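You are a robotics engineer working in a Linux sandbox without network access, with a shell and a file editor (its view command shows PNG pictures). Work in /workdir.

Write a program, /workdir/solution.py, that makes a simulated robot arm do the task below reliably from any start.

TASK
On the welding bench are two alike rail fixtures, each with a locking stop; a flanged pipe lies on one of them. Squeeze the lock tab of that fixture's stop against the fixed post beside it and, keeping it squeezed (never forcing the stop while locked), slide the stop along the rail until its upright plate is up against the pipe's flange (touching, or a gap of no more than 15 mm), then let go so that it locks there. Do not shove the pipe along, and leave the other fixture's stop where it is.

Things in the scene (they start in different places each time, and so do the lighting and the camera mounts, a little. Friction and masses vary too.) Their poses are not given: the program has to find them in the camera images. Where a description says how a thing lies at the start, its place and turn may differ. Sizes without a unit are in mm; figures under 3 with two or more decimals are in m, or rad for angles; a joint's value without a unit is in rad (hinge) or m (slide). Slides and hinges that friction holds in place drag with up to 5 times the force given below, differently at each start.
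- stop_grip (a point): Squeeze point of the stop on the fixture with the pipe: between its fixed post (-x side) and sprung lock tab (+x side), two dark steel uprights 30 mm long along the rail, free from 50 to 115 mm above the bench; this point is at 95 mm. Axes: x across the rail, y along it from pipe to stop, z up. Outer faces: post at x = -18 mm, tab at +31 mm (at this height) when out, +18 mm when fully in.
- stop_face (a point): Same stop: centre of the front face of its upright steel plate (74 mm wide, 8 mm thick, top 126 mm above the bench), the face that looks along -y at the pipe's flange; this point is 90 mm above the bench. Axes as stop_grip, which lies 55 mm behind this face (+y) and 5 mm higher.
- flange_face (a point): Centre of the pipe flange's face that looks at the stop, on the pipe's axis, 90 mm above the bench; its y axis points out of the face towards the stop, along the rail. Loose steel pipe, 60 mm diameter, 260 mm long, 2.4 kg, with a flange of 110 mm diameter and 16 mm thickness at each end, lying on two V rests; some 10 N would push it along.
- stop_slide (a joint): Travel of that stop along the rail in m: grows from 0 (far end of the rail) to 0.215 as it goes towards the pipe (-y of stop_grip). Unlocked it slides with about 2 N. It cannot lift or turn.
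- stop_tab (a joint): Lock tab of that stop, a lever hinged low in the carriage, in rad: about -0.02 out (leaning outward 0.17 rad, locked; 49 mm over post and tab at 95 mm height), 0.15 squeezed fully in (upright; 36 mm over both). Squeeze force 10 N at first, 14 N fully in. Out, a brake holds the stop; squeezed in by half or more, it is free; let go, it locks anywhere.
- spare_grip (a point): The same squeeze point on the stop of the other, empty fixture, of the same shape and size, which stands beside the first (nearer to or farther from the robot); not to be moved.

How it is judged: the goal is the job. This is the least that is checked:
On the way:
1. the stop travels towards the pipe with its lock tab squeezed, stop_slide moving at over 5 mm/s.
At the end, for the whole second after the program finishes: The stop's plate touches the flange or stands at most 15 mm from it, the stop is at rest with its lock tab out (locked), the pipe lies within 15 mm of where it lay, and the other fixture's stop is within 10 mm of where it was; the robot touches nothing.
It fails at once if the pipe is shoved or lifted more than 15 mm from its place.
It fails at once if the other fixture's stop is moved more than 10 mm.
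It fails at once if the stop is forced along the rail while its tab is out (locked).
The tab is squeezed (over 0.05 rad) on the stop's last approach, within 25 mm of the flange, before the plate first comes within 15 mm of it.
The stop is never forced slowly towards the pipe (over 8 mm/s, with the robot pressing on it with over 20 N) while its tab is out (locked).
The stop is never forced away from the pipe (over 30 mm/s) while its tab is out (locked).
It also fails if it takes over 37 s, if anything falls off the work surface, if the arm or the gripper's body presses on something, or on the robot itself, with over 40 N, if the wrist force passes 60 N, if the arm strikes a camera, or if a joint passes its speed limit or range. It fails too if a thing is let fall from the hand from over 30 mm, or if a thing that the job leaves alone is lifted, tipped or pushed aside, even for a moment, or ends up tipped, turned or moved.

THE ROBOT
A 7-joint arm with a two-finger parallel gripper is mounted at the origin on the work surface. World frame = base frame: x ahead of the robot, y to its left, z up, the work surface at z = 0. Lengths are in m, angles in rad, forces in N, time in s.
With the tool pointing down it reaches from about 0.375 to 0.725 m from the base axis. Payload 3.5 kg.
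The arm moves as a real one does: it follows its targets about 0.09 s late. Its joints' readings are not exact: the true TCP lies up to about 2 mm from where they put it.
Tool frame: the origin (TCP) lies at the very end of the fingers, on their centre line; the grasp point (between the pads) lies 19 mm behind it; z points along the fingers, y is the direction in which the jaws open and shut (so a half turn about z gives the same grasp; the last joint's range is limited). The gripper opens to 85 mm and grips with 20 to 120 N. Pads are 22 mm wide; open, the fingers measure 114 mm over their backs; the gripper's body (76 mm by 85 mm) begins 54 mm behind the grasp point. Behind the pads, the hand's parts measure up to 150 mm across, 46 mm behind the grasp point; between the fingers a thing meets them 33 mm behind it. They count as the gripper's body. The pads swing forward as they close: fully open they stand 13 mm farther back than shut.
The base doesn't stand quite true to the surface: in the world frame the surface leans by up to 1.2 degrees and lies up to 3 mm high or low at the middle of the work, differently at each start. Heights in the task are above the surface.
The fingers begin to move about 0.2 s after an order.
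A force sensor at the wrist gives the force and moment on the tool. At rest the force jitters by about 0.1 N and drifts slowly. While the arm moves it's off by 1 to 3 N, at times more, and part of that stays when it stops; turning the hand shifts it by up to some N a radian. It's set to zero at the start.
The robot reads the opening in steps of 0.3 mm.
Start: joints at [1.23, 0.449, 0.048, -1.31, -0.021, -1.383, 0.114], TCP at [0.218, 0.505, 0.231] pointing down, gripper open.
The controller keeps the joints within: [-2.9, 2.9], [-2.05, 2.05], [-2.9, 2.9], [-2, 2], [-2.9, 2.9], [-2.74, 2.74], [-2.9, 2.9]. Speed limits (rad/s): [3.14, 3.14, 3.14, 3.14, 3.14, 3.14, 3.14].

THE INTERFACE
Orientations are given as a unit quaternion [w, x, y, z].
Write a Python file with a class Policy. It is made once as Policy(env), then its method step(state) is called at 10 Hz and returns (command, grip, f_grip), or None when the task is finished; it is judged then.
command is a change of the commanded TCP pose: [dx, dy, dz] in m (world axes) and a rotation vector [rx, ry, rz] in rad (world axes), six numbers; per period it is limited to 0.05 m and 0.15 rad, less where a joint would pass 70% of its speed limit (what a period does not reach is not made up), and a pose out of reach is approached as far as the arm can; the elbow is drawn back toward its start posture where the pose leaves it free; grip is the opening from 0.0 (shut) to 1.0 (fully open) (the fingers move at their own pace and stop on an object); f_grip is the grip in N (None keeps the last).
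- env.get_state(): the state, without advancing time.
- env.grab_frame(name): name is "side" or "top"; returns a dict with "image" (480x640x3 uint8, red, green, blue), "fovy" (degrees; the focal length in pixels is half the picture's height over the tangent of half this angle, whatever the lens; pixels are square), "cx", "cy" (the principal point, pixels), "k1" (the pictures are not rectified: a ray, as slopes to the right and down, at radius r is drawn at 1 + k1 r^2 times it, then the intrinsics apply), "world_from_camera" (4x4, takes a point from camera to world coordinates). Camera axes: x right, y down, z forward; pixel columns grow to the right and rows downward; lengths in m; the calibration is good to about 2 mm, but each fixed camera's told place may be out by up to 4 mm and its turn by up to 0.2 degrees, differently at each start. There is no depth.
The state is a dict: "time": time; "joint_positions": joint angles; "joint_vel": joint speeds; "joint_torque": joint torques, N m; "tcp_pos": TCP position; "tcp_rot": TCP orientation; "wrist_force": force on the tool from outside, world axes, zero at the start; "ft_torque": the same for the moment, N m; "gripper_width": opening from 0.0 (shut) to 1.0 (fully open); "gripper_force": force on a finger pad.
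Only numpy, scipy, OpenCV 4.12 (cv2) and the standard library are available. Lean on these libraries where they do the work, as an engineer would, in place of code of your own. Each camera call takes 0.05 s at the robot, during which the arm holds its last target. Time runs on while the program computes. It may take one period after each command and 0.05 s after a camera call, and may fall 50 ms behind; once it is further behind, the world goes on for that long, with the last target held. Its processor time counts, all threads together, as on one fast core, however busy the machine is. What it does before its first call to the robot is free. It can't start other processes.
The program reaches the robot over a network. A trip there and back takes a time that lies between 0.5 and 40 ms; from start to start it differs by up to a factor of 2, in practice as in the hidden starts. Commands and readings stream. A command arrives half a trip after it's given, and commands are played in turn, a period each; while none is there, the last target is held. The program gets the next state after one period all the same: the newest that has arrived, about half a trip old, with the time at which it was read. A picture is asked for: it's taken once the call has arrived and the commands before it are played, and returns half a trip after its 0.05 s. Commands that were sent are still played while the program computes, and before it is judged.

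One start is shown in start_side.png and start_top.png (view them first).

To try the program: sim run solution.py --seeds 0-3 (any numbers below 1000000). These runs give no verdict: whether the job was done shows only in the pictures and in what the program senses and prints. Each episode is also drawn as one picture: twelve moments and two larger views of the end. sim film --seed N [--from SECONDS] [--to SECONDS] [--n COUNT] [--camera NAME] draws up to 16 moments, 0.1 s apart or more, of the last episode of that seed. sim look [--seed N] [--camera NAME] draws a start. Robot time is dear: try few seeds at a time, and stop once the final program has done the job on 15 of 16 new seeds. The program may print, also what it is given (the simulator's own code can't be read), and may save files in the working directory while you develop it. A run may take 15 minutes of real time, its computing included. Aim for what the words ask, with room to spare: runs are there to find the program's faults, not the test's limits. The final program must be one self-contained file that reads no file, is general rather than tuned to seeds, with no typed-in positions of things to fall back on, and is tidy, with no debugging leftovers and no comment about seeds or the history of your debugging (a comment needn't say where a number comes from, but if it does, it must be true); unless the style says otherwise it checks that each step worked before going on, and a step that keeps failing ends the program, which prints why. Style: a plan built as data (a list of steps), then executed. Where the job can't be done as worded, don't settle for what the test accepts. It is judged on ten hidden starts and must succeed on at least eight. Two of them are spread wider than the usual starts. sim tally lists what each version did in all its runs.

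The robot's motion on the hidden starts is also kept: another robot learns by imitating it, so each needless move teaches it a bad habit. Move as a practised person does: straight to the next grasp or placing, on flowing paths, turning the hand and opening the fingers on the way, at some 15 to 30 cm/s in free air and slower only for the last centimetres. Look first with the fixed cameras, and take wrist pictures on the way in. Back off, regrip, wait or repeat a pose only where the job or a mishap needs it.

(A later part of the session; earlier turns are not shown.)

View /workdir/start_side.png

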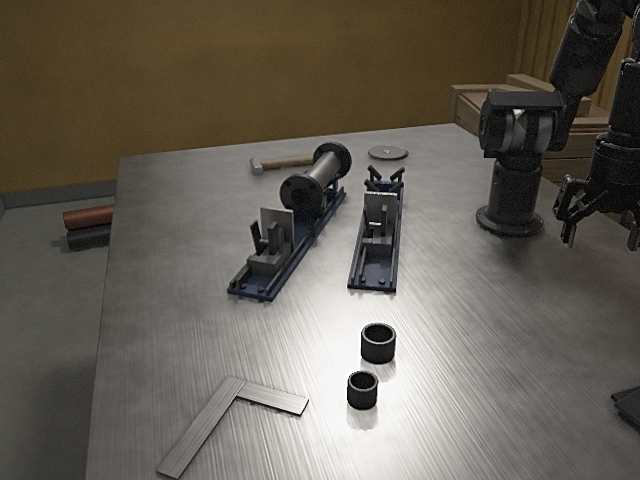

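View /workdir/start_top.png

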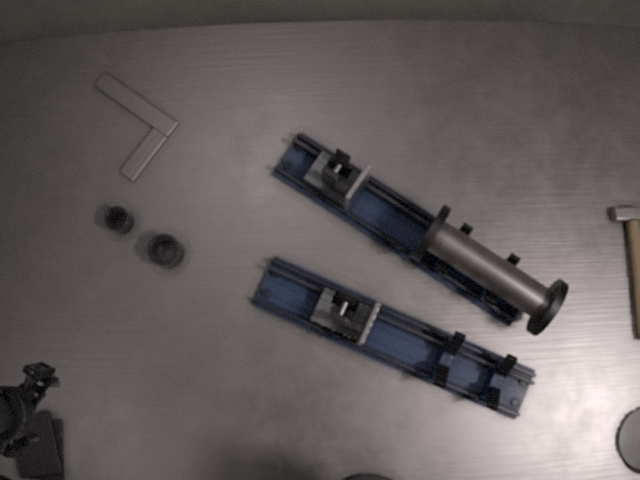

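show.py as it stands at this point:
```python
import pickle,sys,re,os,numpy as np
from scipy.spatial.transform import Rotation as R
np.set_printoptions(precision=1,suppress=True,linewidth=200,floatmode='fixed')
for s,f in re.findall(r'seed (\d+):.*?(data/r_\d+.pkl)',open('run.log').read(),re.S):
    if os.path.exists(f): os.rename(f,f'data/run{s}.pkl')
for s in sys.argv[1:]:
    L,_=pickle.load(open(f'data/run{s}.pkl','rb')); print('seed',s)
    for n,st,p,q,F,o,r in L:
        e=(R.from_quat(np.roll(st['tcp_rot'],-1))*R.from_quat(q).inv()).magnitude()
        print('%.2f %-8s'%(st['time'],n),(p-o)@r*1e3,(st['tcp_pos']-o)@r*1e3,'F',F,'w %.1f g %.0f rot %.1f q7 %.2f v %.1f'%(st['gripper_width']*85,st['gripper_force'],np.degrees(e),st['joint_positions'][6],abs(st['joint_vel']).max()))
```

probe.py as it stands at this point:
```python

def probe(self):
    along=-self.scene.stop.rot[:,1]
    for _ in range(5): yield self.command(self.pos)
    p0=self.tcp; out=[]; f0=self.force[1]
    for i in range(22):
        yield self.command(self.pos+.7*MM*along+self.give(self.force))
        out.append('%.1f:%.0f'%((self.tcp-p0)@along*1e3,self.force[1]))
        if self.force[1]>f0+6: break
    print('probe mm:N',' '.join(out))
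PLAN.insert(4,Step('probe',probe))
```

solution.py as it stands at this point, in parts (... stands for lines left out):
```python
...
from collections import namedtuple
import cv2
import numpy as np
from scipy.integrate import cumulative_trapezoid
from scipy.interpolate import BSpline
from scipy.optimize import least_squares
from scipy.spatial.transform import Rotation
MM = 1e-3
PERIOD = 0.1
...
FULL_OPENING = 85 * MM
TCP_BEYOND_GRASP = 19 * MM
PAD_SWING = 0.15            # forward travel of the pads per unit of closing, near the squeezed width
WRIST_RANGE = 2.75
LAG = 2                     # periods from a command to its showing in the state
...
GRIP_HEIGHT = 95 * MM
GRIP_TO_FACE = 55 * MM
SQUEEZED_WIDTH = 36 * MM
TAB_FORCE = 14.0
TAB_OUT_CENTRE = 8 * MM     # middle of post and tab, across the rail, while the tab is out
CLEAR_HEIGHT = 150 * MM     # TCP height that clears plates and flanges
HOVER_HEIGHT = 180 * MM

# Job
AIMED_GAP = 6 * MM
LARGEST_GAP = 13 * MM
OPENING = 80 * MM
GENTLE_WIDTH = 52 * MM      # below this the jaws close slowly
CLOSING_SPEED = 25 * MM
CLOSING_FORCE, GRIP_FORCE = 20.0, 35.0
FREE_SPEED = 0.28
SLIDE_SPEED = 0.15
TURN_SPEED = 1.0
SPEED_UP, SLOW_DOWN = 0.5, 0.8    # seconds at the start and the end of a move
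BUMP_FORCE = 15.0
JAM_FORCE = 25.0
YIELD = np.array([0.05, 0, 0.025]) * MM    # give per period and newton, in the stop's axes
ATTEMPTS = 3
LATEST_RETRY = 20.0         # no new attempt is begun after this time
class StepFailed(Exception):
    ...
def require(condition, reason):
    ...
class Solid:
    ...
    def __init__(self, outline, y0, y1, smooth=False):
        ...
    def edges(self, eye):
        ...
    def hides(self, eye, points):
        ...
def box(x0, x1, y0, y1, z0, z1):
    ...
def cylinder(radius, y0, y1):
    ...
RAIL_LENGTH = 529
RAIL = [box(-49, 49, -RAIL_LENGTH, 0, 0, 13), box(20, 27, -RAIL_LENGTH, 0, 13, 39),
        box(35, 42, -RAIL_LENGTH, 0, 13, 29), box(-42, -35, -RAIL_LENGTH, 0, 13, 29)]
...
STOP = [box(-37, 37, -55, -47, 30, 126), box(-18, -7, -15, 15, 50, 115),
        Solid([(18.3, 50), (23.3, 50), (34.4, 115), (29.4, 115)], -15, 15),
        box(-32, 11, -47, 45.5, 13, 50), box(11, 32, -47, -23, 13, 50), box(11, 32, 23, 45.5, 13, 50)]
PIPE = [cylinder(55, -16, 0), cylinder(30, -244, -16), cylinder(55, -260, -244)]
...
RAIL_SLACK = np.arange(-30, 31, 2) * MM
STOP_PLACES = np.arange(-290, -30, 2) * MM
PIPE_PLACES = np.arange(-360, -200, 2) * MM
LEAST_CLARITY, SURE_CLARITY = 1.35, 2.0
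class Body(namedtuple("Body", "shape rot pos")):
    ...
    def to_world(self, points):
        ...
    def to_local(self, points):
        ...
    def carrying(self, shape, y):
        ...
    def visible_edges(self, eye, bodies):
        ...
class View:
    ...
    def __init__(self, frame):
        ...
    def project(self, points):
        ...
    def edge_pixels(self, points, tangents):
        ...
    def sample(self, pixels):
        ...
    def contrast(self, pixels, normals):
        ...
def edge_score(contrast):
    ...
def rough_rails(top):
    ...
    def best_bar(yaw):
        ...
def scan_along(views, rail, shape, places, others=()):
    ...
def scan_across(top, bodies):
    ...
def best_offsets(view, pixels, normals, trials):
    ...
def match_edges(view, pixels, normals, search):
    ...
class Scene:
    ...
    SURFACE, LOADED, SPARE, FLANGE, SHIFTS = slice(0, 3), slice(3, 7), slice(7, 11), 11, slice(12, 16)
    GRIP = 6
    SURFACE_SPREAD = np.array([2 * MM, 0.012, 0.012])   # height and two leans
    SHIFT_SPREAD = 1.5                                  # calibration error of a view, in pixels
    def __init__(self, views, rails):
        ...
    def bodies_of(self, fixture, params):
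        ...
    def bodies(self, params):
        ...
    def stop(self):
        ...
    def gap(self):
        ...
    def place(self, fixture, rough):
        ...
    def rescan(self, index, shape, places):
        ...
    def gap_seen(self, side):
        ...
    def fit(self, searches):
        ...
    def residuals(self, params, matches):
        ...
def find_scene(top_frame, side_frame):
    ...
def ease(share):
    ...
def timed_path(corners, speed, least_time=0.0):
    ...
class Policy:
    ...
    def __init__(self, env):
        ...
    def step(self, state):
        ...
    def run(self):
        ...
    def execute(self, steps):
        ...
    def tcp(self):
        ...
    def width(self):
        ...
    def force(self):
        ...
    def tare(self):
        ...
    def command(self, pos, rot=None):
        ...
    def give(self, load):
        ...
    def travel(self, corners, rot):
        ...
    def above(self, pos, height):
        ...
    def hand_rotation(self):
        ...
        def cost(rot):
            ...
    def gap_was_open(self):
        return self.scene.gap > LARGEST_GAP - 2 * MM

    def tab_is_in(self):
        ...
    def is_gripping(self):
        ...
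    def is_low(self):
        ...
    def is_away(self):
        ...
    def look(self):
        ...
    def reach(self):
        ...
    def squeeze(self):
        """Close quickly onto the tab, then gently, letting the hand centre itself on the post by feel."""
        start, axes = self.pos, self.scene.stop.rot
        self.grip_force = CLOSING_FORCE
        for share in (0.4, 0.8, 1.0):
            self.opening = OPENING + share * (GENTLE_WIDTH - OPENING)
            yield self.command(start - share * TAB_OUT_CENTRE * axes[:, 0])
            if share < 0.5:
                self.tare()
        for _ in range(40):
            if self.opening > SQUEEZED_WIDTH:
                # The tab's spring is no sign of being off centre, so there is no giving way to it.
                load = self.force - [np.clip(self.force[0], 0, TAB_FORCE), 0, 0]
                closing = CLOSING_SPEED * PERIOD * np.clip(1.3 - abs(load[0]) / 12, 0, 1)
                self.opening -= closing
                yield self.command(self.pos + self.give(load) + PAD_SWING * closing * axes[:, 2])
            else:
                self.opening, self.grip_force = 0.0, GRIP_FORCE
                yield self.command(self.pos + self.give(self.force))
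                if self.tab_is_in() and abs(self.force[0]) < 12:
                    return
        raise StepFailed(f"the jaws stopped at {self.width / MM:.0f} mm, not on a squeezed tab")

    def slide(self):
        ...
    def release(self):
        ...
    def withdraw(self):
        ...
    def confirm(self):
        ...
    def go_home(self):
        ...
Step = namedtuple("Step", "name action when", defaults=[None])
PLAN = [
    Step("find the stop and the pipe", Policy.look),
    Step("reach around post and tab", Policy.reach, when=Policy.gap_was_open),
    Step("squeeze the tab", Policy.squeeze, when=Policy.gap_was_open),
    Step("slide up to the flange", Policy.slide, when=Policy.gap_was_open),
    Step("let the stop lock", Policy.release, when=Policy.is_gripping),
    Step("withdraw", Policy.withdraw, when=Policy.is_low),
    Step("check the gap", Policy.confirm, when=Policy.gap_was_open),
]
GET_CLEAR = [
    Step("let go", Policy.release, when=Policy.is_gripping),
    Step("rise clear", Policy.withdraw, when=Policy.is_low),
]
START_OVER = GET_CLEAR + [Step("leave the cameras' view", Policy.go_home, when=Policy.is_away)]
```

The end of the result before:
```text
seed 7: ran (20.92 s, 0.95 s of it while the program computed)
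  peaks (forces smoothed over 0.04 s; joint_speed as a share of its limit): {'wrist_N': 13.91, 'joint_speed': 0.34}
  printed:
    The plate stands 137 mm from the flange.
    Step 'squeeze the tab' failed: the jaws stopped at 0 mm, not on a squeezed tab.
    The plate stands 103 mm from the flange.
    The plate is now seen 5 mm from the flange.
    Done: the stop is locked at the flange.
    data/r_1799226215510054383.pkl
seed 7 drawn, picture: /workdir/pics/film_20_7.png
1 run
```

```bash
cd /workdir; python3 - <<'E'
s=open('solution.py').read()
a='''                if self.tab_is_in() and abs(self.force[0]) < 12:
'''
assert a in s
s=s.replace(a,'''                require(self.width > SQUEEZED_WIDTH - 8 * MM, "the jaws missed post and tab")
'''+a)
open('solution.py','w').write(s)
E
sim run solution.py --seeds 100-107
```

```text
seed 100: ran (8.72 s, 0.47 s of it while the program computed)
  peaks (forces smoothed over 0.04 s; joint_speed as a share of its limit): {'wrist_N': 12.67, 'joint_speed': 0.37}
  printed:
    The plate stands 92 mm from the flange.
    The plate is now seen 5 mm from the flange.
    Done: the stop is locked at the flange.
seed 101: ran (9.17 s, 0.47 s of it while the program computed)
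  peaks (forces smoothed over 0.04 s; joint_speed as a share of its limit): {'wrist_N': 14.07, 'joint_speed': 0.38}
  printed:
    The plate stands 132 mm from the flange.
    The plate is now seen 10 mm from the flange.
    Done: the stop is locked at the flange.
seed 102: ran (9.5 s, 0.46 s of it while the program computed)
  peaks (forces smoothed over 0.04 s; joint_speed as a share of its limit): {'wrist_N': 16.87, 'joint_speed': 0.3}
  printed:
    The plate stands 155 mm from the flange.
    The plate is now seen 11 mm from the flange.
    Done: the stop is locked at the flange.
seed 103: ran (9.42 s, 0.46 s of it while the program computed)
  peaks (forces smoothed over 0.04 s; joint_speed as a share of its limit): {'wrist_N': 17.41, 'joint_speed': 0.28}
  printed:
    The plate stands 170 mm from the flange.
    The plate is now seen 8 mm from the flange.
    Done: the stop is locked at the flange.
seed 104: ran (9.14 s, 0.42 s of it while the program computed)
  peaks (forces smoothed over 0.04 s; joint_speed as a share of its limit): {'wrist_N': 12.2, 'joint_speed': 0.23}
  printed:
    The plate stands 143 mm from the flange.
    The plate is now seen 7 mm from the flange.
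    Done: the stop is locked at the flange.
seed 105: ran (9.48 s, 0.46 s of it while the program computed)
  peaks (forces smoothed over 0.04 s; joint_speed as a share of its limit): {'wrist_N': 19.95, 'joint_speed': 0.32}
  printed:
    The plate stands 133 mm from the flange.
    The plate is now seen 5 mm from the flange.
    Done: the stop is locked at the flange.
seed 106: ran (9.39 s, 0.46 s of it while the program computed)
  peaks (forces smoothed over 0.04 s; joint_speed as a share of its limit): {'wrist_N': 12.65, 'joint_speed': 0.39}
  printed:
    The plate stands 126 mm from the flange.
    The plate is now seen 5 mm from the flange.
    Done: the stop is locked at the flange.
seed 107: ran (9.67 s, 0.45 s of it while the program computed)
  peaks (forces smoothed over 0.04 s; joint_speed as a share of its limit): {'wrist_N': 17.34, 'joint_speed': 0.23}
  printed:
    The plate stands 152 mm from the flange.
    The plate is now seen 5 mm from the flange.
    Done: the stop is locked at the flange.
seed 100 drawn, picture: /workdir/pics/film_28_100.png
seed 101 drawn, picture: /workdir/pics/film_28_101.png
seed 102 drawn, picture: /workdir/pics/film_28_102.png
seed 103 drawn, picture: /workdir/pics/film_28_103.png
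seed 104 drawn, picture: /workdir/pics/film_28_104.png
seed 105 drawn, picture: /workdir/pics/film_28_105.png
seed 106 drawn, picture: /workdir/pics/film_28_106.png
seed 107 drawn, picture: /workdir/pics/film_28_107.png
8 run
```

```bash
cd /workdir; sed -i 's/f0+6/f0+3.5/; s/^    p0=self.tcp; out/    p0=self.tcp; out/' probe.py; cat solution.py probe.py tail.py > dev.py; sim run dev.py --seeds 101,102 | tee run.log; python3 show.py 101 102 | grep -E 'seed|squeeze|slide'
```

View /workdir/pics/film_28_102.png

```text
seed 101: ran (11.07 s, 0.47 s of it while the program computed)
  peaks (forces smoothed over 0.04 s; joint_speed as a share of its limit): {'wrist_N': 14.07, 'joint_speed': 0.38}
  printed:
    The plate stands 132 mm from the flange.
    probe mm:N 0.0:6 0.7:6 1.4:6 2.0:5 2.7:6 3.3:5 3.9:6 4.5:6 5.1:6 5.9:6 6.6:6 7.0:7 7.1:9 7.1:10
    The plate is now seen 2 mm from the flange.
    Done: the stop is locked at the flange.
    data/r_1799226280033816454.pkl
seed 102: ran (11.5 s, 0.46 s of it while the program computed)
  peaks (forces smoothed over 0.04 s; joint_speed as a share of its limit): {'wrist_N': 16.87, 'joint_speed': 0.3}
  printed:
    The plate stands 155 mm from the flange.
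    probe mm:N 0.0:7 0.6:7 1.2:7 1.9:7 2.6:7 3.3:7 4.0:7 4.7:7 5.4:6 6.1:7 6.8:7 7.5:7 7.9:8 7.9:10 8.0:11
    The plate is now seen -1 mm from the flange.
    Done: the stop is locked at the flange.
    data/r_1799226280445396688.pkl
seed 101 drawn, picture: /workdir/pics/film_30_101.png
seed 102 drawn, picture: /workdir/pics/film_30_102.png
2 run
seed 101
3.20 squeeze  [ 4.8  0.0 76.0] [ 9.4 -0.8 78.5] F [-0.6 -0.4 -0.0] w 80.1 g 0 rot 0.4 q7 -1.41 v 0.0
3.30 squeeze  [ 1.6  0.0 76.0] [ 9.0 -1.1 77.4] F [0.0 0.0 0.0] w 80.1 g 0 rot 0.3 q7 -1.41 v 0.1
3.40 squeeze  [-0.0  0.0 76.0] [ 5.3 -1.5 75.3] F [-0.4  0.1 -0.9] w 80.1 g 0 rot 0.1 q7 -1.41 v 0.1
3.50 squeeze  [-0.0 -0.0 76.3] [ 2.5 -1.3 75.7] F [-0.3  0.2 -1.0] w 69.9 g 0 rot 0.2 q7 -1.41 v 0.1
3.60 squeeze  [-0.0 -0.0 76.9] [ 3.4 -1.2 77.7] F [7.9 0.4 5.3] w 58.6 g 3 rot 0.5 q7 -1.41 v 0.3
3.70 squeeze  [-0.0 -0.0 77.3] [ 4.5 -1.3 79.3] F [9.8 0.7 4.3] w 52.1 g 5 rot 0.8 q7 -1.41 v 0.0
3.80 squeeze  [-0.0 -0.0 77.9] [ 4.7 -1.3 79.8] F [9.7 1.0 6.1] w 49.7 g 5 rot 0.9 q7 -1.41 v 0.0
3.90 squeeze  [-0.0 -0.0 78.4] [ 4.9 -1.3 80.3] F [9.9 1.4 6.7] w 47.0 g 5 rot 0.9 q7 -1.41 v 0.0
4.00 squeeze  [-0.0 -0.0 78.9] [ 5.1 -1.4 80.8] F [10.2  1.1  6.2] w 44.6 g 5 rot 1.0 q7 -1.41 v 0.0
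4.10 squeeze  [-0.0 -0.0 79.5] [ 4.6 -1.4 81.2] F [8.2 1.2 7.5] w 42.3 g 6 rot 0.9 q7 -1.41 v 0.0
4.20 squeeze  [ 0.2 -0.0 79.7] [ 3.4 -1.3 81.5] F [ 4.4 -0.2  6.9] w 39.6 g 9 rot 0.7 q7 -1.41 v 0.0
4.30 squeeze  [ 0.2 -0.0 79.9] [ 2.2 -1.3 81.7] F [-0.0 -0.9  9.4] w 37.2 g 12 rot 0.5 q7 -1.41 v 0.0
4.40 slide    [ 0.1 -0.4 80.2] [ 1.2 -1.4 81.9] F [-1.2 -0.5 11.4] w 35.1 g 30 rot 0.3 q7 -1.41 v 0.0
4.50 slide    [ 0.1 -3.2 80.4] [ 1.2 -1.4 81.9] F [-1.4 -0.8  9.9] w 35.1 g 34 rot 0.3 q7 -1.41 v 0.0
4.60 slide    [ -0.0 -10.5  80.6] [ 1.2 -1.4 81.9] F [-1.7  2.3  7.6] w 35.1 g 34 rot 0.3 q7 -1.41 v 0.0
4.70 slide    [ -0.1 -22.4  80.8] [ 1.2 -1.4 82.0] F [-1.8  3.3  5.3] w 35.1 g 34 rot 0.4 q7 -1.42 v 0.1
4.80 slide    [ -0.2 -36.8  80.9] [ 1.2 -6.7 82.0] F [-2.6  7.2  3.5] w 35.1 g 35 rot 0.4 q7 -1.43 v 0.2
4.90 slide    [ -0.3 -51.7  81.0] [  1.2 -17.8  82.0] F [-1.9  6.6  4.4] w 35.1 g 35 rot 0.4 q7 -1.45 v 0.2
5.00 slide    [ -0.4 -66.6  81.1] [  1.2 -31.7  81.9] F [-2.2  6.5  7.1] w 35.1 g 35 rot 0.5 q7 -1.47 v 0.2
5.10 slide    [ -0.4 -81.3  81.2] [  1.2 -46.6  81.9] F [-0.1  5.4  3.7] w 35.1 g 34 rot 0.5 q7 -1.50 v 0.3
5.20 slide    [ -0.3 -95.2  81.0] [  1.1 -61.0  82.1] F [ 3.3  6.2 -8.8] w 34.8 g 36 rot 0.6 q7 -1.52 v 0.2
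5.30 slide    [  -0.1 -107.1   80.8] [  1.1 -75.6  82.1] F [ 3.8  6.2 -8.9] w 34.8 g 36 rot 0.5 q7 -1.55 v 0.2
5.40 slide    [   0.0 -116.1   80.6] [  1.1 -89.7  82.0] F [ 2.1  5.4 -7.0] w 34.8 g 37 rot 0.5 q7 -1.57 v 0.2
5.50 slide    [   0.1 -122.8   80.5] [   1.1 -101.9   82.0] F [ 0.8  5.0 -6.2] w 34.8 g 37 rot 0.5 q7 -1.59 v 0.2
5.60 slide    [   0.1 -126.5   80.3] [   1.1 -111.3   82.0] F [ 0.2  5.0 -4.7] w 34.8 g 38 rot 0.4 q7 -1.61 v 0.1
5.70 slide    [   0.1 -128.4   80.2] [   1.1 -118.1   82.0] F [ 0.2  5.7 -4.0] w 34.8 g 38 rot 0.4 q7 -1.62 v 0.1
5.80 slide    [   0.0 -129.0   80.2] [   1.1 -122.7   82.0] F [-0.7  5.4 -2.6] w 34.8 g 38 rot 0.4 q7 -1.62 v 0.1
5.90 slide    [  -0.0 -129.1   80.1] [   1.1 -125.5   82.0] F [-1.6  5.1 -1.2] w 34.8 g 38 rot 0.4 q7 -1.63 v 0.0
seed 102
3.41 squeeze  [ 4.8  0.0 76.0] [10.0  0.3 79.8] F [ 0.3  0.0 -0.1] w 80.1 g 0 rot 0.4 q7 -1.28 v 0.0
3.51 squeeze  [ 1.6 -0.0 76.0] [10.0  0.3 78.8] F [0.0 0.0 0.0] w 80.1 g 0 rot 0.4 q7 -1.28 v 0.1
3.61 squeeze  [ 0.0 -0.0 76.0] [ 6.8 -0.4 76.7] F [ 0.1  0.2 -0.6] w 80.1 g 0 rot 0.3 q7 -1.28 v 0.1
3.71 squeeze  [ 0.0  0.0 76.4] [ 4.0 -1.0 77.0] F [ 0.2  0.1 -0.3] w 72.0 g 0 rot 0.3 q7 -1.27 v 0.1
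3.81 squeeze  [-0.0  0.0 76.8] [ 1.6 -1.0 77.7] F [-0.7 -0.2  1.1] w 60.7 g 1 rot 0.2 q7 -1.27 v 0.1
3.91 squeeze  [-0.0  0.0 77.2] [ 4.0 -0.8 79.3] F [4.8 0.6 2.7] w 52.4 g 3 rot 0.6 q7 -1.27 v 0.0
4.01 squeeze  [-0.0  0.0 77.6] [ 4.4 -0.9 79.9] F [7.1 0.6 1.2] w 49.7 g 3 rot 0.7 q7 -1.27 v 0.0
4.11 squeeze  [-0.0  0.0 78.1] [ 4.4 -0.9 80.4] F [ 3.6 -0.4  3.4] w 47.3 g 8 rot 0.7 q7 -1.27 v 0.0
4.21 squeeze  [-0.0  0.0 78.6] [ 3.2 -0.9 80.9] F [ 0.1 -1.6  5.7] w 44.6 g 11 rot 0.5 q7 -1.27 v 0.0
4.31 squeeze  [-0.0 -0.0 79.1] [ 1.9 -0.8 81.1] F [ 0.2 -2.1  4.9] w 42.3 g 11 rot 0.3 q7 -1.27 v 0.0
4.41 squeeze  [-0.2  0.0 79.2] [ 0.6 -0.8 81.4] F [-2.4 -3.2  5.0] w 39.9 g 12 rot 0.2 q7 -1.27 v 0.0
4.51 slide    [-0.5 -0.4 79.4] [-0.6 -0.9 81.6] F [-7.1 -4.1  7.3] w 37.5 g 15 rot 0.2 q7 -1.27 v 0.0
4.61 slide    [-1.0 -2.9 79.6] [-1.7 -0.9 81.8] F [-9.7 -4.7  8.3] w 35.1 g 33 rot 0.3 q7 -1.27 v 0.0
4.71 slide    [-1.3 -9.7 79.8] [-1.7 -0.9 81.9] F [-6.4 -1.7  5.7] w 35.1 g 34 rot 0.3 q7 -1.27 v 0.0
4.81 slide    [ -1.5 -21.1  79.9] [-1.7 -0.9 81.9] F [-4.7  6.2  4.3] w 35.1 g 35 rot 0.3 q7 -1.27 v 0.0
4.91 slide    [ -1.7 -35.0  79.9] [-1.7 -4.6 81.9] F [-2.3  8.3  3.1] w 35.1 g 34 rot 0.4 q7 -1.28 v 0.1
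5.01 slide    [ -1.8 -49.5  80.0] [ -1.7 -14.4  82.0] F [-2.2  7.2  3.1] w 35.1 g 34 rot 0.5 q7 -1.29 v 0.2
5.11 slide    [ -1.9 -64.0  80.1] [ -1.7 -27.0  81.9] F [-2.4  8.4  2.9] w 35.1 g 35 rot 0.5 q7 -1.32 v 0.2
5.21 slide    [ -2.0 -78.5  80.1] [ -1.7 -41.6  81.9] F [-1.6  6.6  2.5] w 35.1 g 35 rot 0.5 q7 -1.34 v 0.2
5.31 slide    [ -2.0 -93.0  80.2] [ -1.6 -56.1  81.9] F [-1.2  7.6  1.7] w 35.1 g 35 rot 0.5 q7 -1.37 v 0.2
5.41 slide    [  -2.1 -107.3   80.2] [ -1.6 -70.6  81.9] F [-0.9  8.3  2.0] w 35.1 g 35 rot 0.5 q7 -1.40 v 0.2
5.51 slide    [  -2.2 -120.6   80.3] [ -1.6 -85.1  82.0] F [-1.6  7.8  0.8] w 35.1 g 35 rot 0.5 q7 -1.42 v 0.3
5.61 slide    [  -2.3 -131.9   80.3] [ -1.6 -99.4  81.9] F [-2.3  6.4  1.0] w 35.1 g 35 rot 0.5 q7 -1.45 v 0.2
5.71 slide    [  -2.3 -140.3   80.3] [  -1.6 -112.9   82.0] F [-1.3  7.5  1.4] w 35.1 g 35 rot 0.5 q7 -1.47 v 0.2
5.81 slide    [  -2.4 -146.6   80.3] [  -1.6 -124.5   81.9] F [-1.2  6.9  0.3] w 35.1 g 35 rot 0.5 q7 -1.50 v 0.2
5.91 slide    [  -2.4 -150.1   80.3] [  -1.6 -133.5   82.0] F [-0.8  6.0 -1.3] w 35.1 g 35 rot 0.5 q7 -1.51 v 0.1
6.01 slide    [  -2.5 -151.9   80.2] [  -1.6 -140.3   82.0] F [-0.6  6.3 -3.8] w 34.8 g 35 rot 0.5 q7 -1.52 v 0.1
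6.11 slide    [  -2.5 -152.9   80.1] [  -1.5 -144.5   82.0] F [-0.0  6.2 -4.7] w 34.8 g 35 rot 0.5 q7 -1.53 v 0.1
6.21 slide    [  -2.5 -153.4   80.0] [  -1.5 -147.0   82.0] F [ 0.1  6.2 -3.8] w 34.8 g 35 rot 0.5 q7 -1.53 v 0.0
```

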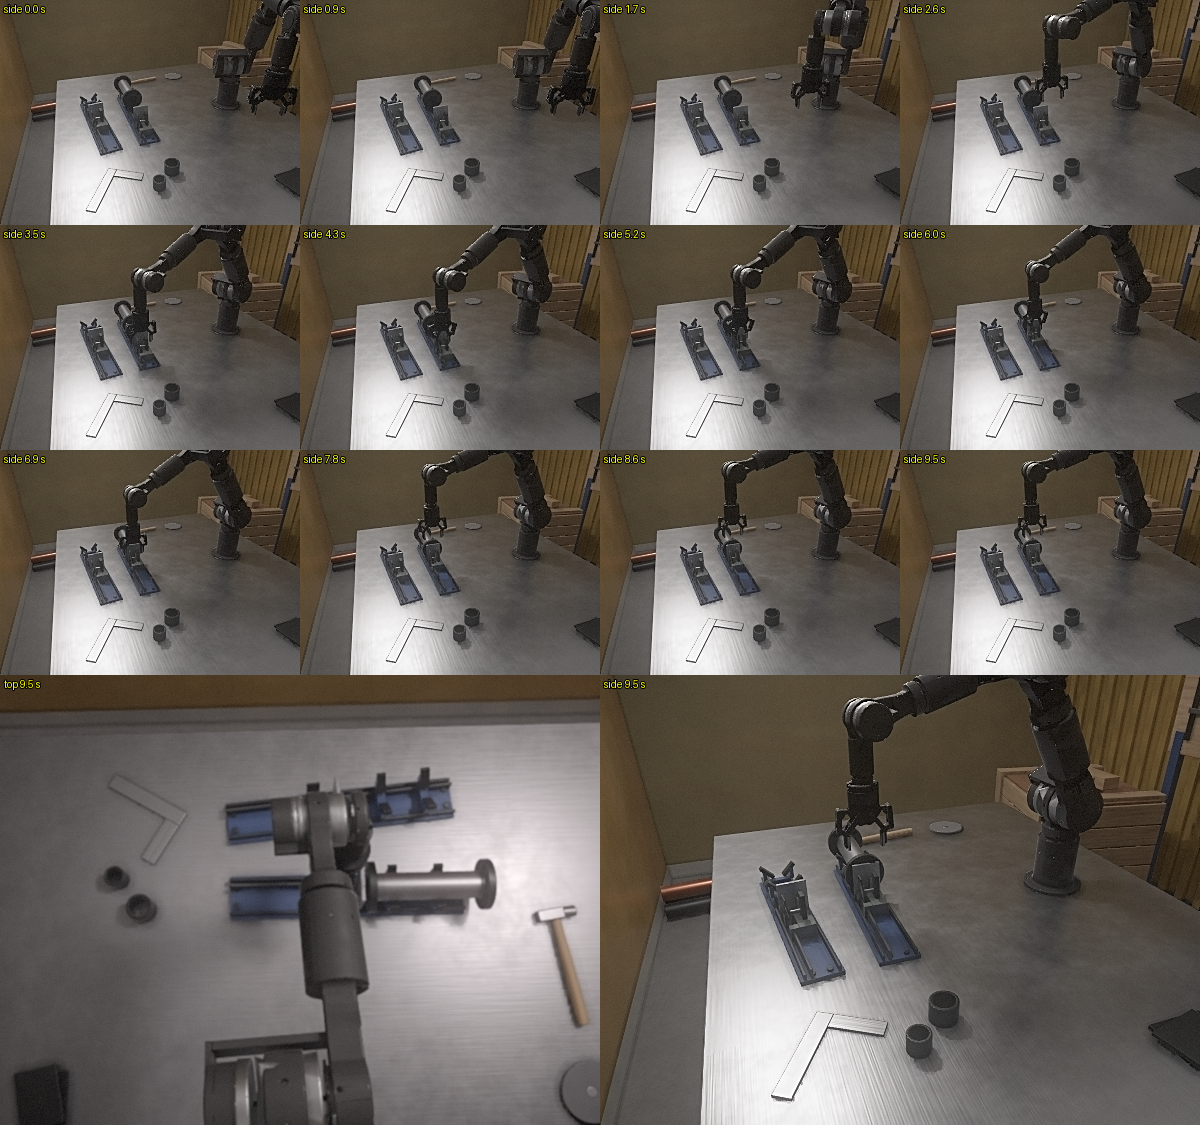

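```bash
cd /workdir; python3 - <<'E'
s=open('solution.py').read()
def rep(a,b):
    global s
    assert s.count(a)==1,a
    s=s.replace(a,b)
rep("AIMED_GAP = 6","AIMED_GAP = 5");rep("LARGEST_GAP = 13","LARGEST_GAP = 15");rep("LARGEST_GAP - 2 * MM","LARGEST_GAP - 3 * MM")
rep("if self.tab_is_in() and abs(self.force[0]) < 12:","""if self.tab_is_in() and self.state["gripper_force"] > CLOSING_FORCE and abs(self.force[0]) < 12:""")
open('solution.py','w').write(s)
E
sed -n '1,62p;/- motion$/,$p' solution.py; sim run solution.py --seeds 200-207 | grep -v drawn
```

```text
"""Unlock the stop of the fixture that holds the pipe, slide it up to the flange and let it lock.

A model of both fixtures and the pipe is fitted to the edges in the two fixed cameras' pictures.
The job is a list of steps (PLAN), each of which checks its own result.
"""
from collections import namedtuple

import cv2
import numpy as np
from scipy.integrate import cumulative_trapezoid
from scipy.interpolate import BSpline
from scipy.optimize import least_squares
from scipy.spatial.transform import Rotation

MM = 1e-3
PERIOD = 0.1

# Robot
FULL_OPENING = 85 * MM
TCP_BEYOND_GRASP = 19 * MM
PAD_SWING = 0.15            # forward travel of the pads per unit of closing, near the squeezed width
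WRIST_RANGE = 2.75
LAG = 2                     # periods from a command to its showing in the state

# Stop and pipe
GRIP_HEIGHT = 95 * MM
GRIP_TO_FACE = 55 * MM
SQUEEZED_WIDTH = 36 * MM
TAB_FORCE = 14.0
TAB_OUT_CENTRE = 8 * MM     # middle of post and tab, across the rail, while the tab is out
CLEAR_HEIGHT = 150 * MM     # TCP height that clears plates and flanges
HOVER_HEIGHT = 180 * MM

# Job
AIMED_GAP = 5 * MM
LARGEST_GAP = 15 * MM
OPENING = 80 * MM
GENTLE_WIDTH = 52 * MM      # below this the jaws close slowly
CLOSING_SPEED = 25 * MM
CLOSING_FORCE, GRIP_FORCE = 20.0, 35.0
FREE_SPEED = 0.28
SLIDE_SPEED = 0.15
TURN_SPEED = 1.0
SPEED_UP, SLOW_DOWN = 0.5, 0.8    # seconds at the start and the end of a move
BUMP_FORCE = 15.0
JAM_FORCE = 25.0
YIELD = np.array([0.05, 0, 0.025]) * MM    # give per period and newton, in the stop's axes
ATTEMPTS = 3
LATEST_RETRY = 20.0         # no new attempt is begun after this time


class StepFailed(Exception):
    """A step did not have its intended result."""


def require(condition, reason):
    if not condition:
        raise StepFailed(reason)


# ---------------------------------------------------------------- model of the things

# ---------------------------------------------------------------- motion

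def ease(share):
    """Minimum-jerk progress from 0 to 1."""
    return share ** 3 * (10 - 15 * share + 6 * share ** 2)


def timed_path(corners, speed, least_time=0.0):
    """Points, one a period, on a smooth curve from the first corner to the last that rounds the others."""
    degree = min(3, len(corners) - 1)
    knots = np.r_[np.zeros(degree), np.linspace(0, 1, len(corners) - degree + 1), np.ones(degree)]
    curve = BSpline(knots, np.array(corners), degree)(np.linspace(0, 1, 200))
    arc = np.r_[0, np.linalg.norm(np.diff(curve, axis=0), axis=1).cumsum()]
    duration = max(arc[-1] / speed + (SPEED_UP + SLOW_DOWN) / 2, SPEED_UP + SLOW_DOWN, least_time)
    time = np.linspace(0, duration, int(np.ceil(duration / PERIOD)) + 1)
    pace = ease(np.minimum(time / SPEED_UP, 1)) * ease(np.minimum((duration - time) / SLOW_DOWN, 1))
    covered = cumulative_trapezoid(pace)
    return np.array([np.interp(covered / covered[-1] * arc[-1], arc, axis) for axis in curve.T]).T


class Policy:
    """Runs PLAN. A step that moves the robot is a generator that yields one command a period."""

    def __init__(self, env):
        self.env = env
        self.state = None
        self.scene = None
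        self.pos = self.rot = None      # commanded TCP pose
        self.home = None                # starting pose, from which the arm hides nothing
        self.opening, self.grip_force = FULL_OPENING, GRIP_FORCE
        self.rest_force = np.zeros(3)
        self.commands = self.run()

    def step(self, state):
        self.state = state
        return next(self.commands, None)

    def run(self):
        self.home = self.pos, self.rot = self.tcp, Rotation.from_quat(np.roll(self.state["tcp_rot"], -1))
        for attempt in range(1, ATTEMPTS + 1):
            if (yield from self.execute(PLAN)):
                print("Done: the stop is locked at the flange.")
                return
            last = attempt == ATTEMPTS or self.state["time"] > LATEST_RETRY
            if not (yield from self.execute(GET_CLEAR if last else START_OVER)) or last:
                break
        print("Giving up: the job is not done.")

    def execute(self, steps):
        for step in steps:
            try:
                if step.when is None or step.when(self):
                    yield from step.action(self) or ()
            except StepFailed as failure:
                print(f"Step '{step.name}' failed: {failure}.")
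                return False
        return True

    # ---- senses and commands

    @property
    def tcp(self):
        return np.array(self.state["tcp_pos"])

    @property
    def width(self):
        return self.state["gripper_width"] * FULL_OPENING

    @property
    def force(self):
        """Force on the hand in the stop's axes, since the last taring."""
        return (self.state["wrist_force"] - self.rest_force) @ self.scene.stop.rot

    def tare(self):
        self.rest_force = np.array(self.state["wrist_force"])

    def command(self, pos, rot=None):
        rot = self.rot if rot is None else rot
        change = np.r_[pos - self.pos, (rot * self.rot.inv()).as_rotvec()]
        self.pos, self.rot = pos, rot
        return change, self.opening / FULL_OPENING, self.grip_force

    def give(self, load):
        """A small move that relieves a sideways and vertical load on the hand."""
        return self.scene.stop.rot @ np.clip(YIELD * load, -1.5 * MM, 1.5 * MM)

    def travel(self, corners, rot):
        """Move through free air; the hand has turned to rot by the time two thirds of the move are over."""
        start, turn = self.rot, (rot * self.rot.inv()).as_rotvec()
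        path = timed_path([self.pos, *corners], FREE_SPEED, np.linalg.norm(turn) / TURN_SPEED * 1.5)
        for i, pos in enumerate(path, 1):
            share = (1 - np.cos(np.pi * min(1.5 * i / len(path), 1))) / 2
            yield self.command(pos, Rotation.from_rotvec(share * turn) * start)

    def above(self, pos, height):
        """The point over pos at a height above the bench."""
        stop = self.scene.stop
        return stop.to_world(np.r_[stop.to_local(pos)[:2], height])

    def hand_rotation(self):
        """Fingers down and jaws across the rail, by the smaller turn that the last joint allows."""
        options = [Rotation.from_matrix(self.scene.stop.rot @ [[0, s, 0], [s, 0, 0], [0, 0, -1]]) for s in (1, -1)]
        end = self.scene.stop.to_world(np.array([0, -self.scene.gap, 0]))
        swing = np.arctan2(end[1], end[0]) - np.arctan2(self.pos[1], self.pos[0])

        def cost(rot):
            turn = (rot * self.rot.inv()).as_rotvec()[2]
            return abs(self.state["joint_positions"][6] + swing - turn) > WRIST_RANGE, abs(turn)

        return min(options, key=cost)

    # ---- conditions

    def gap_was_open(self):
        return self.scene.gap > LARGEST_GAP - 3 * MM

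    def tab_is_in(self):
        return abs(self.width - SQUEEZED_WIDTH) < 3.5 * MM and self.state["gripper_force"] > TAB_FORCE

    def is_gripping(self):
        return self.opening < OPENING

    def is_low(self):
        return self.scene is not None and self.scene.stop.to_local(self.tcp)[2] < CLEAR_HEIGHT

    def is_away(self):
        return np.linalg.norm(self.pos - self.home[0]) > MM

    # ---- steps

    def look(self):
        self.scene = find_scene(self.env.grab_frame("top"), self.env.grab_frame("side"))
        require(self.scene.gap > -5 * MM, "the stop and the pipe were seen overlapping")
        print(f"The plate stands {self.scene.gap / MM:.0f} mm from the flange.")

    def reach(self):
        goal = self.scene.stop.to_world(np.array([TAB_OUT_CENTRE, 0, GRIP_HEIGHT - TCP_BEYOND_GRASP]))
        over = self.above(goal, HOVER_HEIGHT)
        lead_in = over + (self.pos - over) * 80 * MM / np.linalg.norm(self.pos - over)
        self.opening = OPENING
        self.tare()
        for command in self.travel([lead_in, over, self.above(goal, CLEAR_HEIGHT), goal], self.hand_rotation()):
            yield command
            require(np.linalg.norm(self.force) < BUMP_FORCE, "the hand bumped into something")
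        require(np.linalg.norm(self.tcp - goal) < 8 * MM, "the hand did not arrive at the stop")

    def squeeze(self):
        """Close quickly onto the tab, then gently, letting the hand centre itself on the post by feel."""
        start, axes = self.pos, self.scene.stop.rot
        self.grip_force = CLOSING_FORCE
        for share in (0.4, 0.8, 1.0):
            self.opening = OPENING + share * (GENTLE_WIDTH - OPENING)
            yield self.command(start - share * TAB_OUT_CENTRE * axes[:, 0])
            if share < 0.5:
                self.tare()
        for _ in range(40):
            if self.opening > SQUEEZED_WIDTH:
                # The tab's spring is no sign of being off centre, so there is no giving way to it.
                load = self.force - [np.clip(self.force[0], 0, TAB_FORCE), 0, 0]
                closing = CLOSING_SPEED * PERIOD * np.clip(1.3 - abs(load[0]) / 12, 0, 1)
                self.opening -= closing
                yield self.command(self.pos + self.give(load) + PAD_SWING * closing * axes[:, 2])
            else:
                self.opening, self.grip_force = 0.0, GRIP_FORCE
                yield self.command(self.pos + self.give(self.force))
                require(self.width > SQUEEZED_WIDTH - 8 * MM, "the jaws missed post and tab")
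                if self.tab_is_in() and self.state["gripper_force"] > CLOSING_FORCE and abs(self.force[0]) < 12:
                    return
        raise StepFailed(f"the jaws stopped at {self.width / MM:.0f} mm, not on a squeezed tab")

    def slide(self):
        """Carry the stop along the rail; while slowing down, make up what the arm yields to the drag."""
        along, start = -self.scene.stop.rot[:, 1], self.tcp
        distance = max(self.scene.gap - AIMED_GAP, 0)
        path = np.r_[np.zeros(LAG), timed_path([[0.0], [distance]], SLIDE_SPEED)[:, 0], distance]
        for i in range(LAG, len(path)):
            advance = path[i] - path[i - 1]
            if distance - path[i] < 8 * MM:
                behind = path[i - LAG] - (self.tcp - start) @ along
                advance += np.clip(0.25 * (behind - MM), 0, MM)
            yield self.command(self.pos + advance * along + self.give(self.force))
            require(self.tab_is_in(), "the tab slipped out of the jaws")
            require(self.force[1] < JAM_FORCE, "the stop would not slide on")
        require(abs((self.tcp - start) @ along - distance) < 7 * MM, "the hand did not cover the distance")

    def release(self):
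        """Open the jaws, take the push off the stop and move over so that both fingers clear post and tab."""
        start, axes = self.pos, self.scene.stop.rot
        aside = axes @ [TAB_OUT_CENTRE, (self.tcp - start) @ axes[:, 1], 0]
        self.opening = OPENING
        for period in range(15):
            yield self.command(start + min(period / 3, 1) * aside)
            if period >= 3 and self.width > OPENING - 15 * MM:
                return
        raise StepFailed("the jaws did not open")

    def withdraw(self):
        yield from self.travel([self.above(self.pos, HOVER_HEIGHT)], self.rot)
        require(not self.is_low(), "the hand did not come clear of the stop")

    def confirm(self):
        gap = self.scene.gap_seen(View(self.env.grab_frame("side")))
        print(f"The plate is now seen {gap / MM:.0f} mm from the flange.")
        require(gap < LARGEST_GAP, "the plate is not up against the flange")

    def go_home(self):
        pos, rot = self.home
        yield from self.travel([self.above(self.pos, HOVER_HEIGHT), pos], rot)


Step = namedtuple("Step", "name action when", defaults=[None])

PLAN = [
    Step("find the stop and the pipe", Policy.look),
    Step("reach around post and tab", Policy.reach, when=Policy.gap_was_open),
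    Step("squeeze the tab", Policy.squeeze, when=Policy.gap_was_open),
    Step("slide up to the flange", Policy.slide, when=Policy.gap_was_open),
    Step("let the stop lock", Policy.release, when=Policy.is_gripping),
    Step("withdraw", Policy.withdraw, when=Policy.is_low),
    Step("check the gap", Policy.confirm, when=Policy.gap_was_open),
]
GET_CLEAR = [
    Step("let go", Policy.release, when=Policy.is_gripping),
    Step("rise clear", Policy.withdraw, when=Policy.is_low),
]
START_OVER = GET_CLEAR + [Step("leave the cameras' view", Policy.go_home, when=Policy.is_away)]
seed 200: ran (9.31 s, 0.46 s of it while the program computed)
  peaks (forces smoothed over 0.04 s; joint_speed as a share of its limit): {'wrist_N': 12.67, 'joint_speed': 0.2}
  printed:
    The plate stands 117 mm from the flange.
    The plate is now seen 1 mm from the flange.
    Done: the stop is locked at the flange.
seed 201: ran (9.08 s, 0.46 s of it while the program computed)
  peaks (forces smoothed over 0.04 s; joint_speed as a share of its limit): {'wrist_N': 12.09, 'joint_speed': 0.32}
  printed:
    The plate stands 154 mm from the flange.
    The plate is now seen 8 mm from the flange.
    Done: the stop is locked at the flange.
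seed 202: ran (9.23 s, 0.47 s of it while the program computed)
  peaks (forces smoothed over 0.04 s; joint_speed as a share of its limit): {'wrist_N': 13.21, 'joint_speed': 0.37}
  printed:
    The plate stands 151 mm from the flange.
    The plate is now seen 3 mm from the flange.
    Done: the stop is locked at the flange.
seed 203: ran (9.53 s, 0.47 s of it while the program computed)
  peaks (forces smoothed over 0.04 s; joint_speed as a share of its limit): {'wrist_N': 13.14, 'joint_speed': 0.3}
  printed:
    The plate stands 135 mm from the flange.
    The plate is now seen 3 mm from the flange.
    Done: the stop is locked at the flange.
seed 204: ran (9.15 s, 0.44 s of it while the program computed)
  peaks (forces smoothed over 0.04 s; joint_speed as a share of its limit): {'wrist_N': 13.1, 'joint_speed': 0.32}
  printed:
    The plate stands 150 mm from the flange.
    The plate is now seen 3 mm from the flange.
    Done: the stop is locked at the flange.
seed 205: ran (9.77 s, 0.46 s of it while the program computed)
  peaks (forces smoothed over 0.04 s; joint_speed as a share of its limit): {'wrist_N': 12.04, 'joint_speed': 0.28}
  printed:
    The plate stands 185 mm from the flange.
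    The plate is now seen 3 mm from the flange.
    Done: the stop is locked at the flange.
seed 206: ran (9.32 s, 0.47 s of it while the program computed)
  peaks (forces smoothed over 0.04 s; joint_speed as a share of its limit): {'wrist_N': 11.75, 'joint_speed': 0.2}
  printed:
    The plate stands 129 mm from the flange.
    The plate is now seen 10 mm from the flange.
    Done: the stop is locked at the flange.
seed 207: ran (9.39 s, 0.46 s of it while the program computed)
  peaks (forces smoothed over 0.04 s; joint_speed as a share of its limit): {'wrist_N': 12.56, 'joint_speed': 0.27}
  printed:
    The plate stands 129 mm from the flange.
    The plate is now seen -1 mm from the flange.
    Done: the stop is locked at the flange.
8 run
```

```bash
cd /workdir; sim run solution.py --seeds 208-215 | grep -v drawn; python3 - <<'E'
import cv2,glob,numpy as np
ims=[cv2.imread(glob.glob(f'pics/film_*_{s}.png')[0])[675:,600:][60:330,100:480] for s in range(200,216)]
cv2.imwrite('a.png',np.vstack([np.hstack([cv2.resize(i,None,fx=1.3,fy=1.3) for i in ims[r*4:r*4+4]]) for r in range(4)]))
E
sim tally
```

View /workdir/a.png

```text
seed 208: ran (8.88 s, 0.46 s of it while the program computed)
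  peaks (forces smoothed over 0.04 s; joint_speed as a share of its limit): {'wrist_N': 13.91, 'joint_speed': 0.44}
  printed:
    The plate stands 132 mm from the flange.
    The plate is now seen 6 mm from the flange.
    Done: the stop is locked at the flange.
seed 209: ran (9.78 s, 0.46 s of it while the program computed)
  peaks (forces smoothed over 0.04 s; joint_speed as a share of its limit): {'wrist_N': 16.61, 'joint_speed': 0.31}
  printed:
    The plate stands 116 mm from the flange.
    The plate is now seen 3 mm from the flange.
    Done: the stop is locked at the flange.
seed 210: ran (9.27 s, 0.45 s of it while the program computed)
  peaks (forces smoothed over 0.04 s; joint_speed as a share of its limit): {'wrist_N': 12.62, 'joint_speed': 0.37}
  printed:
    The plate stands 125 mm from the flange.
    The plate is now seen 7 mm from the flange.
    Done: the stop is locked at the flange.
seed 211: ran (9.48 s, 0.46 s of it while the program computed)
  peaks (forces smoothed over 0.04 s; joint_speed as a share of its limit): {'wrist_N': 13.16, 'joint_speed': 0.34}
  printed:
    The plate stands 118 mm from the flange.
    The plate is now seen 5 mm from the flange.
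    Done: the stop is locked at the flange.
seed 212: ran (9.81 s, 0.45 s of it while the program computed)
  peaks (forces smoothed over 0.04 s; joint_speed as a share of its limit): {'wrist_N': 12.47, 'joint_speed': 0.18}
  printed:
    The plate stands 123 mm from the flange.
    The plate is now seen 1 mm from the flange.
    Done: the stop is locked at the flange.
seed 213: ran (9.62 s, 0.47 s of it while the program computed)
  peaks (forces smoothed over 0.04 s; joint_speed as a share of its limit): {'wrist_N': 12.96, 'joint_speed': 0.3}
  printed:
    The plate stands 100 mm from the flange.
    The plate is now seen 4 mm from the flange.
    Done: the stop is locked at the flange.
seed 214: ran (9.02 s, 0.47 s of it while the program computed)
  peaks (forces smoothed over 0.04 s; joint_speed as a share of its limit): {'wrist_N': 13.98, 'joint_speed': 0.3}
  printed:
    The plate stands 101 mm from the flange.
    The plate is now seen 5 mm from the flange.
    Done: the stop is locked at the flange.
seed 215: ran (9.53 s, 0.47 s of it while the program computed)
  peaks (forces smoothed over 0.04 s; joint_speed as a share of its limit): {'wrist_N': 20.53, 'joint_speed': 0.3}
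  printed:
    The plate stands 136 mm from the flange.
    The plate is now seen 3 mm from the flange.
    Done: the stop is locked at the flange.
8 run
version 1, cap.py: 2 runs, on seeds 0-1; peak wrist force 0 N, highest fall 0 mm, largest shift of a thing to be left alone 0 mm
version 2, cap.py: 10 runs, on seeds 2-11; peak wrist force 0 N, highest fall 0 mm, largest shift of a thing to be left alone 0 mm
version 3, dev.py: 1 runs, on seeds 2; peak wrist force 49 N, highest fall 0 mm, largest shift of a thing to be left alone 0 mm
version 4, dev.py: 3 runs, on seeds 2,8-9; peak wrist force 22 N, highest fall 0 mm, largest shift of a thing to be left alone 0 mm
version 5, dev.py: 3 runs, on seeds 0,5,11; peak wrist force 13 N, highest fall 0 mm, largest shift of a thing to be left alone 10 mm
version 6, dev.py: 1 runs, on seeds 7; peak wrist force 14 N, highest fall 0 mm, largest shift of a thing to be left alone 0 mm
version 7, solution.py: 8 runs, on seeds 100-107; peak wrist force 20 N, highest fall 0 mm, largest shift of a thing to be left alone 0 mm
version 8, dev.py: 2 runs, on seeds 101-102; peak wrist force 17 N, highest fall 0 mm, largest shift of a thing to be left alone 0 mm
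version 9, solution.py as it stands: 16 runs, on seeds 200-215; peak wrist force 20 N, highest fall 0 mm, largest shift of a thing to be left alone 0 mm
```

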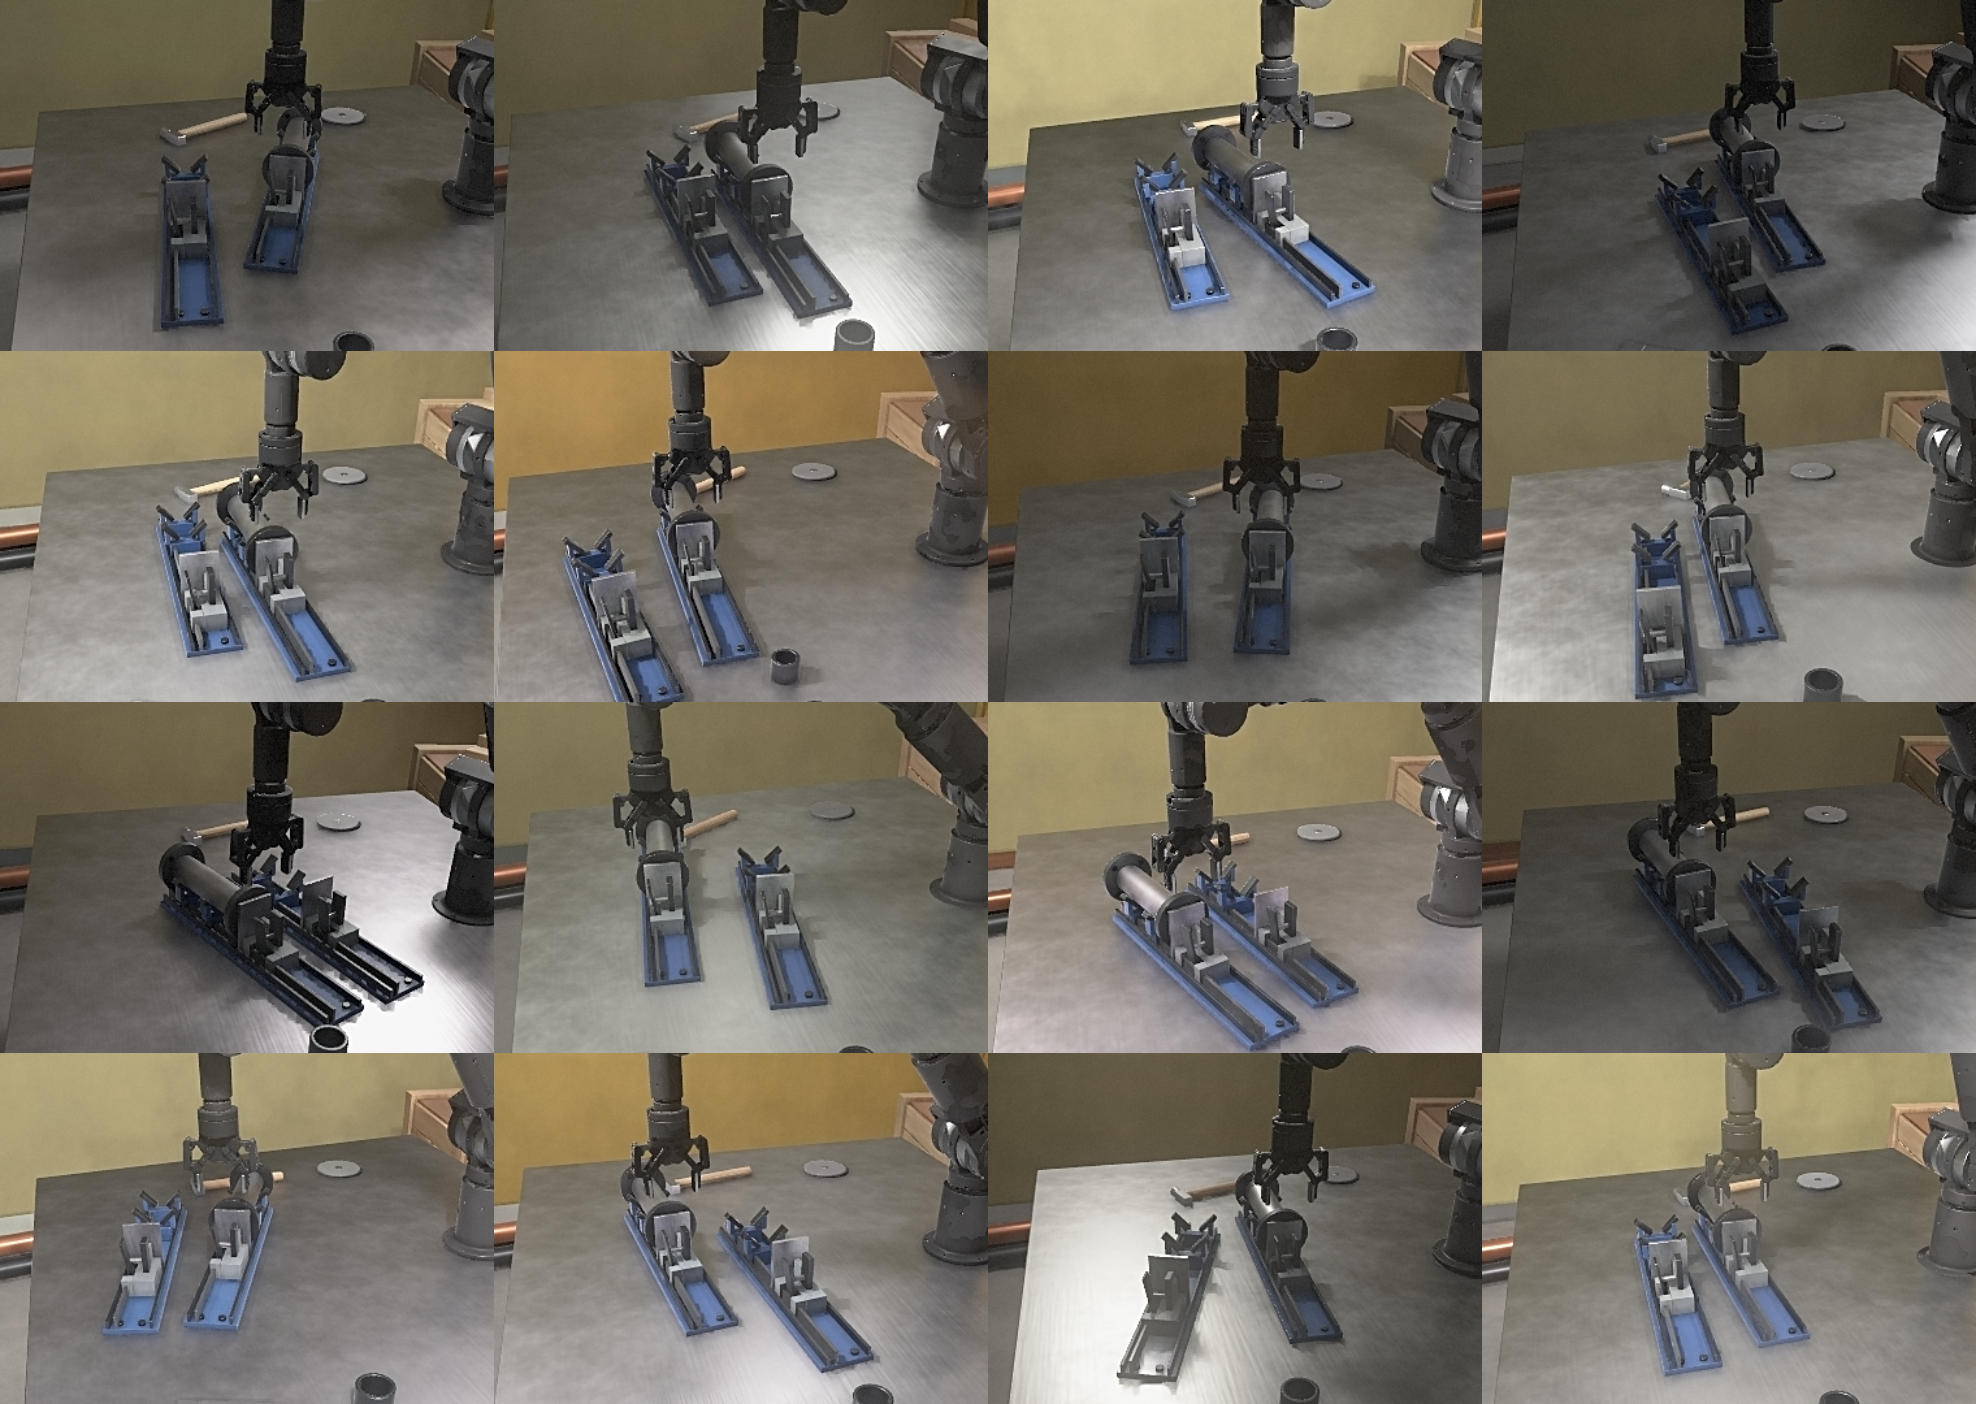

